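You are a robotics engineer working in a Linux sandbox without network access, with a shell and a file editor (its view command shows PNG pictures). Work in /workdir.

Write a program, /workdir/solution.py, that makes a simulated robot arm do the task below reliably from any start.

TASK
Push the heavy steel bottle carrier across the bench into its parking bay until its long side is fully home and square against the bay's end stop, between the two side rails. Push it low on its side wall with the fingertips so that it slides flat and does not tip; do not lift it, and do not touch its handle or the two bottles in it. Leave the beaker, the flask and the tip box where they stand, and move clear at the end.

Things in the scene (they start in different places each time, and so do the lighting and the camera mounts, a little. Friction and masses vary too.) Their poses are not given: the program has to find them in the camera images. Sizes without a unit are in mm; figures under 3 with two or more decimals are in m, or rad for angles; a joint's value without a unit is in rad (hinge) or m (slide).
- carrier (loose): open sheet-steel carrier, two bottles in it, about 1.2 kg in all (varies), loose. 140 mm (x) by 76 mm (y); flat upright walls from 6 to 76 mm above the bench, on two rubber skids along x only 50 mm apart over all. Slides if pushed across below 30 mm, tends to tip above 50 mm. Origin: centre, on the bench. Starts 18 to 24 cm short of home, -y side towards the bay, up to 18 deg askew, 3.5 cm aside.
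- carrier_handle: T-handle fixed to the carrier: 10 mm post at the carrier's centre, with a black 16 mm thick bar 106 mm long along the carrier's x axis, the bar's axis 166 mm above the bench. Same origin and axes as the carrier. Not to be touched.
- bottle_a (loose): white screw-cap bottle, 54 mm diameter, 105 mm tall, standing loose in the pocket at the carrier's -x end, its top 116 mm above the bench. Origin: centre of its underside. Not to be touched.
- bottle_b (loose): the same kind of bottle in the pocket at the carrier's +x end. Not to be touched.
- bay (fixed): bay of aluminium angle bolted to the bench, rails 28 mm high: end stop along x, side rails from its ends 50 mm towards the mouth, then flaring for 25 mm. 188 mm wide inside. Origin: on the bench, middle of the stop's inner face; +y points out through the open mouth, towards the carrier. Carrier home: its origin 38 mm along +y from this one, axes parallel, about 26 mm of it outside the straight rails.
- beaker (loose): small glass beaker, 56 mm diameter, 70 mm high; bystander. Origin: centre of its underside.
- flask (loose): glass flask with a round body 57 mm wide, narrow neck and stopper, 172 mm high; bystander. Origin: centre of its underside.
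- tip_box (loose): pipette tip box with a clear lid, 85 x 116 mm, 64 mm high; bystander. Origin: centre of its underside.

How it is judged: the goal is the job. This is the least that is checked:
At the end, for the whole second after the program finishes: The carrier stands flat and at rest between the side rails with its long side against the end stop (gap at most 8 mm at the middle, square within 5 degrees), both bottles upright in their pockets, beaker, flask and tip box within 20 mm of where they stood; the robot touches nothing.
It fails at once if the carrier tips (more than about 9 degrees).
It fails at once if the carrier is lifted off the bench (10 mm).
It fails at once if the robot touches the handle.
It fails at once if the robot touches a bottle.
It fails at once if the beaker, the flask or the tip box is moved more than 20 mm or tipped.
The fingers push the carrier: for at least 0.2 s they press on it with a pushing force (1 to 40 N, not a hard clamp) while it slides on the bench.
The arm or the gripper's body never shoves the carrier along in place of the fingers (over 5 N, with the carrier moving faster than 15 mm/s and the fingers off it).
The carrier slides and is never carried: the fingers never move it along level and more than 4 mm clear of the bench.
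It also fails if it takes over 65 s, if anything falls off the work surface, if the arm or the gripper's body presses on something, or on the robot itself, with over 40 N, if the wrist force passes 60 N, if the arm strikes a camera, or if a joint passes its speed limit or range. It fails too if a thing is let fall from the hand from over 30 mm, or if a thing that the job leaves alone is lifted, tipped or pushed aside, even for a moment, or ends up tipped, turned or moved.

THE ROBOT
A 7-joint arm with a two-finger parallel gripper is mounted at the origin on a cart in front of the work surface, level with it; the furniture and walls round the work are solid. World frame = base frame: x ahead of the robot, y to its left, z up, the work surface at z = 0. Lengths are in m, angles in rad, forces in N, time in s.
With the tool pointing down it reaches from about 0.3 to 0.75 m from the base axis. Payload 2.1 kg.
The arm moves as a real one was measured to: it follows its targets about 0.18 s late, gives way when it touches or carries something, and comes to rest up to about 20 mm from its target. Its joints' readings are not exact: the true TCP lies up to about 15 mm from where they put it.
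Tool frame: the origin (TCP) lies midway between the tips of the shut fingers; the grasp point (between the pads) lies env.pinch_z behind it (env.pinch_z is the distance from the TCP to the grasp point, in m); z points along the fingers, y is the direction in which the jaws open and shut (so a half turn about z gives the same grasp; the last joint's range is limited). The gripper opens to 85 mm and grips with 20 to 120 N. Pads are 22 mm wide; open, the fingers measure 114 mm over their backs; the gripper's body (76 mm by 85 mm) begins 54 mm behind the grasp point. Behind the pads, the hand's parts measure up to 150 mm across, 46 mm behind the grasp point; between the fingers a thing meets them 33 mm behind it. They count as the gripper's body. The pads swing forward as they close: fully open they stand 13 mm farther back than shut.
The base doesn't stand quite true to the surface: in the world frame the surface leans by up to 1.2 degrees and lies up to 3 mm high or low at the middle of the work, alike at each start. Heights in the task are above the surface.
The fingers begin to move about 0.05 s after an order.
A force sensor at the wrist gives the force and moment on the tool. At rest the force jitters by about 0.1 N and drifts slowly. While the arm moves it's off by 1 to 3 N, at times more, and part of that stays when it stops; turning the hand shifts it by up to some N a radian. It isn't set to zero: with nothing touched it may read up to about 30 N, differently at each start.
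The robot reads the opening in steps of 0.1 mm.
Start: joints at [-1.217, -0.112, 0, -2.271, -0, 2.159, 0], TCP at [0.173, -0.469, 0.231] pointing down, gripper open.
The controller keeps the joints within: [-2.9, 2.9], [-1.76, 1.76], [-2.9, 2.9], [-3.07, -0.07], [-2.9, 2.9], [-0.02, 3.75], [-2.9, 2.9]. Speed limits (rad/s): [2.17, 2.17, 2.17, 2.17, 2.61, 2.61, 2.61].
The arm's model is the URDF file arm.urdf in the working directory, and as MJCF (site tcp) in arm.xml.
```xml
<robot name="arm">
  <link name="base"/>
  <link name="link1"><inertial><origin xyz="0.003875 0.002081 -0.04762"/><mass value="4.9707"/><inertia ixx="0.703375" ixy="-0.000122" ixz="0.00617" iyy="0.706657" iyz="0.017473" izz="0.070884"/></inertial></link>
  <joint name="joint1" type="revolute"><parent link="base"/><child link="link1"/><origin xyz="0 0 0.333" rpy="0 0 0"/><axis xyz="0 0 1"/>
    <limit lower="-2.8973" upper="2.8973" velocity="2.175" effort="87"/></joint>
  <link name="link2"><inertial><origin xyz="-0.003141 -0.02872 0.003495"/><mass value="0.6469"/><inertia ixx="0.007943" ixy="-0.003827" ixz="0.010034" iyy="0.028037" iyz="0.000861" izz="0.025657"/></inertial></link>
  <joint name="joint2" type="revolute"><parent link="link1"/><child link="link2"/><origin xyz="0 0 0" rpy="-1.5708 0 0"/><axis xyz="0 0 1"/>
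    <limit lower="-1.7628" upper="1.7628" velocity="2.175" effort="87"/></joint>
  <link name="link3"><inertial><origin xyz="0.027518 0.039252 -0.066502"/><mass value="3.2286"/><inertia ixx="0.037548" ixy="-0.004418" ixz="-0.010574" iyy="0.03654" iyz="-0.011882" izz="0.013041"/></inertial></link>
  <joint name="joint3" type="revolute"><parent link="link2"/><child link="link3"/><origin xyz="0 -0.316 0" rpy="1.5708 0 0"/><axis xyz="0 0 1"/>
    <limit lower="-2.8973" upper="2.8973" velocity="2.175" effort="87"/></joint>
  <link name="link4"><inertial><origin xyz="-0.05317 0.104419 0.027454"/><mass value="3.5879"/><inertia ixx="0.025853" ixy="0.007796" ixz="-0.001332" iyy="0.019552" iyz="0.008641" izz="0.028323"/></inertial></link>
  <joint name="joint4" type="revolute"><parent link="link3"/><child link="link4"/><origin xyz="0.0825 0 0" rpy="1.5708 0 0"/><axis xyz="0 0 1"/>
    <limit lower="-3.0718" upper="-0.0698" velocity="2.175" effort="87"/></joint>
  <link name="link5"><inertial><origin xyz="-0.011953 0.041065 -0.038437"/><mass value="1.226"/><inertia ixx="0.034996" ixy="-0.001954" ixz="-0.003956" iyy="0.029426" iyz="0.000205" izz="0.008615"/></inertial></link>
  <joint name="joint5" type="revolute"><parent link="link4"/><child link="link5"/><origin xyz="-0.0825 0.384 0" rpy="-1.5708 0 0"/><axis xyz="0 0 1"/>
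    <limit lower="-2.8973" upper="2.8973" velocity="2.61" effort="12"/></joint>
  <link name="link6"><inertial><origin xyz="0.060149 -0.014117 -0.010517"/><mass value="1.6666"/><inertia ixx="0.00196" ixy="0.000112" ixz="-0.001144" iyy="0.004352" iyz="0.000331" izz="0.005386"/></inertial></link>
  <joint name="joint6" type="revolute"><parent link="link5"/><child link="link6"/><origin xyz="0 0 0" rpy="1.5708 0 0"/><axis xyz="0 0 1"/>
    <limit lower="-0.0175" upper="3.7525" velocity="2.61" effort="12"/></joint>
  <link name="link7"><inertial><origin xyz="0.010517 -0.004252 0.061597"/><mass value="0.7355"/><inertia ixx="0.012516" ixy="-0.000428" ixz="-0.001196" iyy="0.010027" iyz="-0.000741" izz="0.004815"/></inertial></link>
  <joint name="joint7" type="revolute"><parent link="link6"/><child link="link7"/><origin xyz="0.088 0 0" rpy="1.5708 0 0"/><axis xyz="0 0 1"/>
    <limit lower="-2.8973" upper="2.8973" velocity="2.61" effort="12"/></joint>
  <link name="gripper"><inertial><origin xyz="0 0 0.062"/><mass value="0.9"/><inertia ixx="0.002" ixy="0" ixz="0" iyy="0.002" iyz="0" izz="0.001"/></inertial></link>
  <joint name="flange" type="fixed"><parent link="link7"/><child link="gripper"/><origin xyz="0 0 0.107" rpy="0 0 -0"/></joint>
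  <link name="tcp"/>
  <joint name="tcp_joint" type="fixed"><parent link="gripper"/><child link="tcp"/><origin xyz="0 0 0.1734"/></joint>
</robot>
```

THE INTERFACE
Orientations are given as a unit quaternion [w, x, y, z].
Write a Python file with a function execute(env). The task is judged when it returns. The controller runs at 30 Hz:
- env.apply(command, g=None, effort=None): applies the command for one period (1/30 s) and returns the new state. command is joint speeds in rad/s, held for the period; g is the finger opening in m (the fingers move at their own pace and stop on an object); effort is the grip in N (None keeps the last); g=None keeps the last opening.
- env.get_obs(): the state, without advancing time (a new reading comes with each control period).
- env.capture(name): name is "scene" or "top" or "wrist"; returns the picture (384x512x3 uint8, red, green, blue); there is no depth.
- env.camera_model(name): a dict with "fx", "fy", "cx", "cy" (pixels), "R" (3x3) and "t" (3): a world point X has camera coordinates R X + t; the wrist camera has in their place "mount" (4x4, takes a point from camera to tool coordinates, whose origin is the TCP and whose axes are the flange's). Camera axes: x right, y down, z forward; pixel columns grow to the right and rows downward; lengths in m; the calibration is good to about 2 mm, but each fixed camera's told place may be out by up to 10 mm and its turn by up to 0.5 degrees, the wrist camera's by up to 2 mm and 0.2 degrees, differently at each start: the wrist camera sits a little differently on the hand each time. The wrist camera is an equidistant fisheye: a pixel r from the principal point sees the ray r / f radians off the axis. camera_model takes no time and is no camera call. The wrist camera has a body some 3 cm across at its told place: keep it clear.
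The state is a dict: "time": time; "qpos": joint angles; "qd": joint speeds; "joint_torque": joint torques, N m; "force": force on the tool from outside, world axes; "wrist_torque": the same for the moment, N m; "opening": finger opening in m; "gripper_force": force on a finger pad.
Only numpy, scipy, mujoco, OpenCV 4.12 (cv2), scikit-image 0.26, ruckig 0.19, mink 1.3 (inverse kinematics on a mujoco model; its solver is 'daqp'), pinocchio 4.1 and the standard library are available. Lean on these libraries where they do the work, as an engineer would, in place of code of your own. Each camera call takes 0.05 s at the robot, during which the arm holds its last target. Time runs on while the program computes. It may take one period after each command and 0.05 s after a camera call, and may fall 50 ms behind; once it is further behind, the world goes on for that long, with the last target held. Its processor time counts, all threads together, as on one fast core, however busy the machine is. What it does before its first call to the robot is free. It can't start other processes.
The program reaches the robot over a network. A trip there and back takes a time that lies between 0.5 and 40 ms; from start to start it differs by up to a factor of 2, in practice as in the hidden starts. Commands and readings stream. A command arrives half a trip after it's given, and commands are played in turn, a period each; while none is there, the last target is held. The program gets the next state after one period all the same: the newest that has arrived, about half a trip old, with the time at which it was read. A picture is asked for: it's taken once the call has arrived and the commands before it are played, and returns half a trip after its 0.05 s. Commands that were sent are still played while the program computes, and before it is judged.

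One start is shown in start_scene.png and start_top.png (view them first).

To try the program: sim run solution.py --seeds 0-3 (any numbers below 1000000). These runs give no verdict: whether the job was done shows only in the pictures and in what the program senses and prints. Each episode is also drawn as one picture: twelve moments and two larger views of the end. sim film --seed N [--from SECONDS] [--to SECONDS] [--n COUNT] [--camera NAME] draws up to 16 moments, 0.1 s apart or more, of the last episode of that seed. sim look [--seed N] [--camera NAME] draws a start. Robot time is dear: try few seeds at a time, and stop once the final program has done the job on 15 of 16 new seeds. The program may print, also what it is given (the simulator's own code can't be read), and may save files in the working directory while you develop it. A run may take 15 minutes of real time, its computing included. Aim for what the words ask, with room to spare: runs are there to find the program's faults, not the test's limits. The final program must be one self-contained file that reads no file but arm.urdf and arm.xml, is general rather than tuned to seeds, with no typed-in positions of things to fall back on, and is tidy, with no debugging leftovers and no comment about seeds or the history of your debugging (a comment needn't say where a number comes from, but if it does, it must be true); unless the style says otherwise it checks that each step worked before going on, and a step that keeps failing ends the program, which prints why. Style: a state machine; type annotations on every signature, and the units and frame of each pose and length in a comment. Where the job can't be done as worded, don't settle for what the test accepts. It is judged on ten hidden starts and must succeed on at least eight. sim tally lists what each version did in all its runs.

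View /workdir/start_scene.png

View /workdir/start_top.png

```bash
cd /workdir; ls -la; cat arm.xml; sim --help; nproc
```

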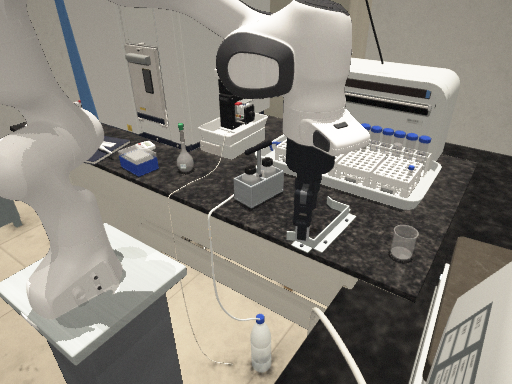

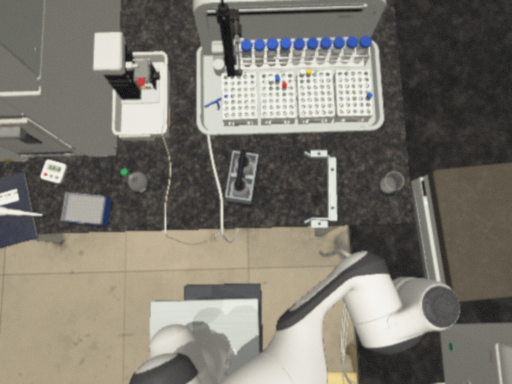

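```text
total 648
drwxr-xr-x  3 agent agent   4096 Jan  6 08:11 .
drwxr-xr-x 23 root  root    4096 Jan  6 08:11 ..
-rw-r--r--  1 agent agent   3563 Jan  1  1970 arm.urdf
-rw-r--r--  1 agent agent   2535 Jan  1  1970 arm.xml
drwxr-xr-x  2 agent agent   4096 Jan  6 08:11 pics
-rw-r--r--  1 agent agent 334171 Jan  1  1970 start_scene.png
-rw-r--r--  1 agent agent 306353 Jan  1  1970 start_top.png
<mujoco model="arm">
  <compiler angle="radian" eulerseq="XYZ"/>
  <worldbody>
    <body name="link1" pos="0 0 0.333" euler="0 0 0">
      <joint name="joint1" axis="0 0 1" range="-2.8973 2.8973" armature="0.0347"/>
      <inertial pos="0.003875 0.002081 -0.04762" mass="4.9707" fullinertia="0.703375 0.706657 0.070884 -0.000122 0.00617 0.017473"/>
      <body name="link2" pos="0 0 0" euler="-1.5708 0 0">
        <joint name="joint2" axis="0 0 1" range="-1.7628 1.7628" armature="0.0878"/>
        <inertial pos="-0.003141 -0.02872 0.003495" mass="0.6469" fullinertia="0.007943 0.028037 0.025657 -0.003827 0.010034 0.000861"/>
        <body name="link3" pos="0 -0.316 0" euler="1.5708 0 0">
          <joint name="joint3" axis="0 0 1" range="-2.8973 2.8973" armature="0.0958"/>
          <inertial pos="0.027518 0.039252 -0.066502" mass="3.2286" fullinertia="0.037548 0.03654 0.013041 -0.004418 -0.010574 -0.011882"/>
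          <body name="link4" pos="0.0825 0 0" euler="1.5708 0 0">
            <joint name="joint4" axis="0 0 1" range="-3.0718 -0.0698" armature="0.032"/>
            <inertial pos="-0.05317 0.104419 0.027454" mass="3.5879" fullinertia="0.025853 0.019552 0.028323 0.007796 -0.001332 0.008641"/>
            <body name="link5" pos="-0.0825 0.384 0" euler="-1.5708 0 0">
              <joint name="joint5" axis="0 0 1" range="-2.8973 2.8973" armature="0.0621"/>
              <inertial pos="-0.011953 0.041065 -0.038437" mass="1.226" fullinertia="0.034996 0.029426 0.008615 -0.001954 -0.003956 0.000205"/>
              <body name="link6" pos="0 0 0" euler="1.5708 0 0">
                <joint name="joint6" axis="0 0 1" range="-0.0175 3.7525" armature="0.0664"/>
                <inertial pos="0.060149 -0.014117 -0.010517" mass="1.6666" fullinertia="0.00196 0.004352 0.005386 0.000112 -0.001144 0.000331"/>
                <body name="link7" pos="0.088 0 0" euler="1.5708 0 0">
                  <joint name="joint7" axis="0 0 1" range="-2.8973 2.8973" armature="0.021"/>
                  <inertial pos="0.010517 -0.004252 0.061597" mass="0.7355" fullinertia="0.012516 0.010027 0.004815 -0.000428 -0.001196 -0.000741"/>
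                  <body name="gripper" pos="0 0 0.107" euler="0 0 -0">
                    <inertial pos="0 0 0.062" mass="0.9" diaginertia="0.002 0.002 0.001"/>
                    <site name="tcp" pos="0 0 0.1734"/>
                  </body>
                </body>
              </body>
            </body>
          </body>
        </body>
      </body>
    </body>
  </worldbody>
</mujoco>usage: sim [-h] {run,look,film,tally} ...

positional arguments:
  {run,look,film,tally}

options:
  -h, --help            show this help message and exit
4
```

```bash
cd /workdir; sim run --help; sim look --help; sim film --help; sim tally; ls pics; python -c "import cv2,mujoco,mink;print(mujoco.__version__)"
for s in 0 1 2 3; do sim look --seed $s; done
```

```text
usage: sim run [-h] [--seeds SEEDS] [--film] program

positional arguments:
  program

options:
  -h, --help     show this help message and exit
  --seeds SEEDS
  --film
usage: sim look [-h] [--seed SEED] [--camera CAMERA]

options:
  -h, --help       show this help message and exit
  --seed SEED
  --camera CAMERA
usage: sim film [-h] [--seed SEED] [--from START] [--to STOP] [--n N]
                [--camera CAMERA]

options:
  -h, --help       show this help message and exit
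  --seed SEED
  --from START
  --to STOP
  --n N
  --camera CAMERA
no runs yet
3.10.0
picture: /workdir/pics/look_1.png
picture: /workdir/pics/look_2.png
picture: /workdir/pics/look_3.png
picture: /workdir/pics/look_4.png
```

View /workdir/pics/look_1.png

View /workdir/pics/look_2.png

View /workdir/pics/look_3.png

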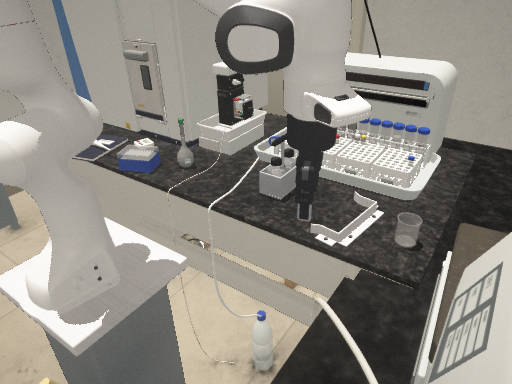

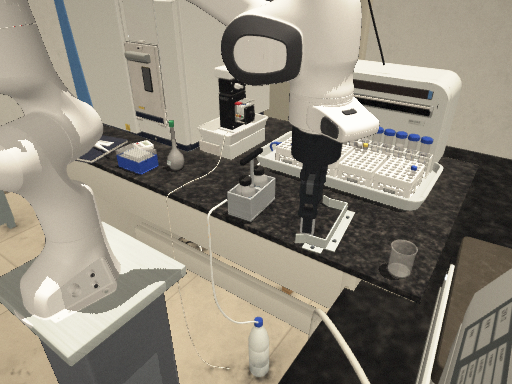

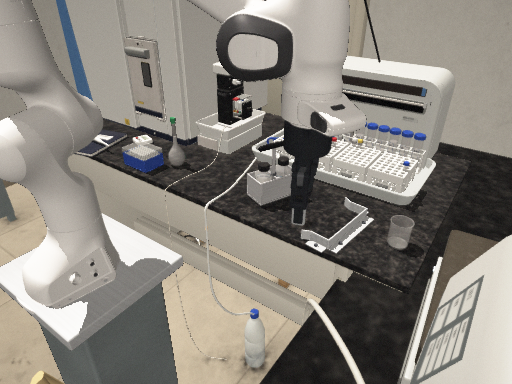

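```bash
cd /workdir; mkdir -p dev data; cat > dev/probe0.py <<'E'
import pickle, time, numpy as np
def execute(env):
    d={'obs':env.get_obs(),'pinch':env.pinch_z}
    for n in ('top','scene','wrist'):
        d[n]=env.capture(n); d[n+'_m']=env.camera_model(n)
    print(d['obs'],d['pinch'],d['top_m'],d['scene_m'],d['wrist_m'])
    pickle.dump(d,open('/workdir/data/p0_%d.pkl'%(time.time()*1000),'wb'))
E
sim run dev/probe0.py --seeds 0-5 | cut -c1-300 | head -90; ls data
```

```text
seed 0: ran (1.45 s)
  peaks (forces smoothed over 0.04 s; joint_speed as a share of its limit): {'wrist_N': 0.04, 'joint_speed': 0.0}
  printed:
    {'time': 0.0, 'qpos': array([-1.21700436e+00, -1.11125169e-01,  8.42753468e-06, -2.27336351e+00,
           -9.81791822e-08,  2.15926436e+00,  8.22679439e-06]), 'qd': array([-0.00274874, -0.00047289, -0.00219091,  0.00071861,  0.00163206,
            0.00402627,  0.00028062]), 'joint_torque': array([ 8.31654358e-02, -2.60085628e+01,  8.36435568e-04,  2.29432535e+01,
            5.84441400e-01,  2.57814068e+00,  5.33671287e-02]), 'force': array([ 2.34502025,  4.45269379, -7.45478939]), 'wrist_torque': array([ 0.13634729, -0.01092752,  0.0344105 ]), 'gripper_force': 0.0, 'opening': 0.085386} 0.0187 {'fx': 441.13236115935223, 'fy': 441.13236115935223, 'cx': 250.36
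           [-9.86101520e-01,  2.63909556e-03, -1.66122928e-01],
           [ 1.66143591e-01,  1.37682700e-02, -9.86005447e-01]]), 't': array([-0.12318034,  0.48187417,  1.28026328])} {'fx': 376.38601199766157, 'fy': 376.38601199766157, 'cx': 256.4383827106766, 'cy': 188.62053202363396, 'R': array([[ 0.56536947, -0.82324885, -0.05117323],
           [-0.43648036, -0.24595871, -0.86544163],
           [ 0.69988732,  0.51163038, -0.4983895 ]]), 't': array([-0.3831198 ,  0.19662037,  0.88405001])} {'fx': 297.3186396354542, 'fy': 297.3186396354542, 'cx': 257.1188239616549, 'cy': 189.96477811188242, 'mount': array([[ 1.15574412e-03,  9.49286646e-01,  3.14409809e-01,
            -8.03769171e-02],
           [-9.99999201e-01,  1.25822747e-03, -1.23009336e-04,
             1.59840585e-02],
           [-5.12370180e-04, -3.14409415e-01,  9.49287342e-01,
            -1.42903419e-01],
           [ 0.00000000e+00,  0.00000000e+00,  0.00000000e+00,
             1.00000000e+00]])}
seed 1: ran (1.45 s)
  peaks (forces smoothed over 0.04 s; joint_speed as a share of its limit): {'wrist_N': 0.04, 'joint_speed': 0.0}
  printed:
    {'time': 0.0, 'qpos': array([-1.21699907e+00, -1.11120325e-01,  1.05669537e-06, -2.27336877e+00,
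            1.39485693e-06,  2.15927834e+00, -2.22001375e-06]), 'qd': array([-0.00234828,  0.00054414,  0.00303389,  0.00308772,  0.00197582,
            0.00194756,  0.0010652 ]), 'joint_torque': array([ 8.57058976e-02, -2.59896594e+01,  9.92401259e-03,  2.29657559e+01,
            6.01280352e-01,  2.58540093e+00,  5.30711515e-02]), 'force': array([ 0.64804077, -4.28369443, -1.92336543]), 'wrist_torque': array([ 0.01166856, -0.00906363,  0.00695701]), 'gripper_force': 0.0, 'opening': 0.085386} 0.0187 {'fx': 441.13236115935223, 'fy': 441.13236115935223, 'cx': 250.36
           [-0.98964838,  0.0209157 , -0.14198102],
           [ 0.14224671,  0.01180872, -0.98976079]]), 't': array([-0.12664517,  0.44692363,  1.28447612])} {'fx': 376.38601199766157, 'fy': 376.38601199766157, 'cx': 256.4383827106766, 'cy': 188.62053202363396, 'R': array([[ 0.57623309, -0.81692679, -0.0242085 ],
           [-0.41558345, -0.26737628, -0.86936777],
           [ 0.70373704,  0.51101913, -0.49357232]]), 't': array([-0.38542204,  0.20190373,  0.85887409])} {'fx': 297.3186396354542, 'fy': 297.3186396354542, 'cx': 257.1188239616549, 'cy': 189.96477811188242, 'mount': array([[ 1.15574412e-03,  9.49286646e-01,  3.14409809e-01,
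            -8.03768858e-02],
           [-9.99999201e-01,  1.25822747e-03, -1.23009336e-04,
             1.59834948e-02],
           [-5.12370180e-04, -3.14409415e-01,  9.49287342e-01,
            -1.42903796e-01],
           [ 0.00000000e+00,  0.00000000e+00,  0.00000000e+00,
             1.00000000e+00]])}
seed 2: ran (1.46 s)
  peaks (forces smoothed over 0.04 s; joint_speed as a share of its limit): {'wrist_N': 0.04, 'joint_speed': 0.0}
  printed:
    {'time': 0.0, 'qpos': array([-1.21699196e+00, -1.11120145e-01,  4.45599516e-06, -2.27336400e+00,
           -4.35543735e-06,  2.15928258e+00,  1.30233142e-06]), 'qd': array([ 0.00169693,  0.00163678,  0.00171826, -0.00127788,  0.00163775,
            0.00055023,  0.00021867]), 'joint_torque': array([ 8.28244103e-02, -2.60070106e+01, -1.83286864e-02,  2.29430473e+01,
            5.89620202e-01,  2.57942363e+00,  3.29200600e-02]), 'force': array([-0.17581777, -1.60044424, -6.40782755]), 'wrist_torque': array([ 0.04203376, -0.09085867,  0.02016679]), 'gripper_force': 0.0, 'opening': 0.085386} 0.0187 {'fx': 441.13236115935223, 'fy': 441.13236115935223, 'cx': 250.36
           [-0.98607418,  0.03346829, -0.1629036 ],
           [ 0.16360583,  0.0194224 , -0.98633458]]), 't': array([-0.11994593,  0.47182716,  1.31021078])} {'fx': 376.38601199766157, 'fy': 376.38601199766157, 'cx': 256.4383827106766, 'cy': 188.62053202363396, 'R': array([[ 0.5775471 , -0.81612371, -0.01953021],
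           [-0.41886332, -0.2757133 , -0.86517957],
           [ 0.70070883,  0.50786244, -0.50108171]]), 't': array([-0.38702668,  0.18304838,  0.88824928])} {'fx': 297.3186396354542, 'fy': 297.3186396354542, 'cx': 257.1188239616549, 'cy': 189.96477811188242, 'mount': array([[ 1.15574412e-03,  9.49286646e-01,  3.14409809e-01,
            -8.03766689e-02],
           [-9.99999201e-01,  1.25822747e-03, -1.23009336e-04,
             1.59820226e-02],
           [-5.12370180e-04, -3.14409415e-01,  9.49287342e-01,
            -1.42904635e-01],
           [ 0.00000000e+00,  0.00000000e+00,  0.00000000e+00,
             1.00000000e+00]])}
seed 3: ran (1.46 s)
  peaks (forces smoothed over 0.04 s; joint_speed as a share of its limit): {'wrist_N': 0.04, 'joint_speed': 0.0}
  printed:
    {'time': 0.0, 'qpos': array([-1.21699709e+00, -1.11121096e-01, -8.22944499e-07, -2.27336460e+00,
            8.50832814e-06,  2.15927556e+00,  2.96894115e-06]), 'qd': array([ 0.00026745,  0.00217727, -0.00046333, -0.00064026,  0.00031099,
           -0.00179742, -0.00013845]), 'joint_torque': array([ 1.02016338e-01, -2.59989382e+01, -8.45940406e-03,  2.29257836e+01,
            5.89128746e-01,  2.59039567e+00,  5.70163821e-02]), 'force': array([2.11349603, 0.02134587, 0.25566584]), 'wrist_torque': array([-0.00412847, -0.03110482,  0.01148829]), 'gripper_force': 0.0, 'opening': 0.085386} 0.0187 {'fx': 441.13236115935223, 'fy': 441.13236115935223, 'cx': 250.36445
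           [-0.98872545,  0.01491552, -0.14899498],
           [ 0.14923267,  0.01633909, -0.9886671 ]]), 't': array([-0.13290999,  0.46413888,  1.30823888])} {'fx': 376.38601199766157, 'fy': 376.38601199766157, 'cx': 256.4383827106766, 'cy': 188.62053202363396, 'R': array([[ 0.60327204, -0.79751494,  0.00572446],
           [-0.39253688, -0.30316333, -0.86833565],
           [ 0.6942461 ,  0.52159556, -0.49594398]]), 't': array([-0.37708528,  0.18584038,  0.88115026])} {'fx': 297.3186396354542, 'fy': 297.3186396354542, 'cx': 257.1188239616549, 'cy': 189.96477811188242, 'mount': array([[ 1.15574412e-03,  9.49286646e-01,  3.14409809e-01,
            -8.03766610e-02],
           [-9.99999201e-01,  1.25822747e-03, -1.23009336e-04,
             1.59834222e-02],
           [-5.12370180e-04, -3.14409415e-01,  9.49287342e-01,
            -1.42903615e-01],
           [ 0.00000000e+00,  0.00000000e+00,  0.00000000e+00,
             1.00000000e+00]])}
seed 4: ran (1.45 s)
  peaks (forces smoothed over 0.04 s; joint_speed as a share of its limit): {'wrist_N': 0.04, 'joint_speed': 0.0}
  printed:
    {'time': 0.0, 'qpos': array([-1.21699783e+00, -1.11120103e-01,  2.96351278e-06, -2.27336036e+00,
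            2.49737100e-06,  2.15927520e+00, -8.50048808e-06]), 'qd': array([-0.00080199, -0.00055483, -0.00118014,  0.00136447,  0.0013613 ,
           -0.00067972, -0.00014555]), 'joint_torque': array([ 8.96082412e-02, -2.60223093e+01, -1.53673377e-02,  2.29465139e+01,
            5.80529333e-01,  2.60430964e+00,  2.83407020e-02]), 'force': array([-5.29386099, -0.46991646, -1.58570827]), 'wrist_torque': array([-0.01573938,  0.13764579,  0.05157836]), 'gripper_force': 0.0, 'opening': 0.085386} 0.0187 {'fx': 441.13236115935223, 'fy': 441.13236115935223, 'cx': 250.36
           [-0.98516888,  0.03687052, -0.16757936],
           [ 0.16793598,  0.00677574, -0.98577462]]), 't': array([-0.1270646 ,  0.4844228 ,  1.26616892])} {'fx': 376.38601199766157, 'fy': 376.38601199766157, 'cx': 256.4383827106766, 'cy': 188.62053202363396, 'R': array([[ 0.57255108, -0.81970972, -0.01616264],
           [-0.43561869, -0.28745204, -0.85299923],
           [ 0.69456578,  0.49542638, -0.52166185]]), 't': array([-0.38478035,  0.1924562 ,  0.87712449])} {'fx': 297.3186396354542, 'fy': 297.3186396354542, 'cx': 257.1188239616549, 'cy': 189.96477811188242, 'mount': array([[ 1.15574412e-03,  9.49286646e-01,  3.14409809e-01,
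            -8.03770403e-02],
           [-9.99999201e-01,  1.25822747e-03, -1.23009336e-04,
             1.59837620e-02],
           [-5.12370180e-04, -3.14409415e-01,  9.49287342e-01,
            -1.42903763e-01],
           [ 0.00000000e+00,  0.00000000e+00,  0.00000000e+00,
             1.00000000e+00]])}
p0_1799223213455.pkl
p0_1799223213598.pkl
p0_1799223213643.pkl
p0_1799223213700.pkl
p0_1799223220317.pkl
p0_1799223220450.pkl
```

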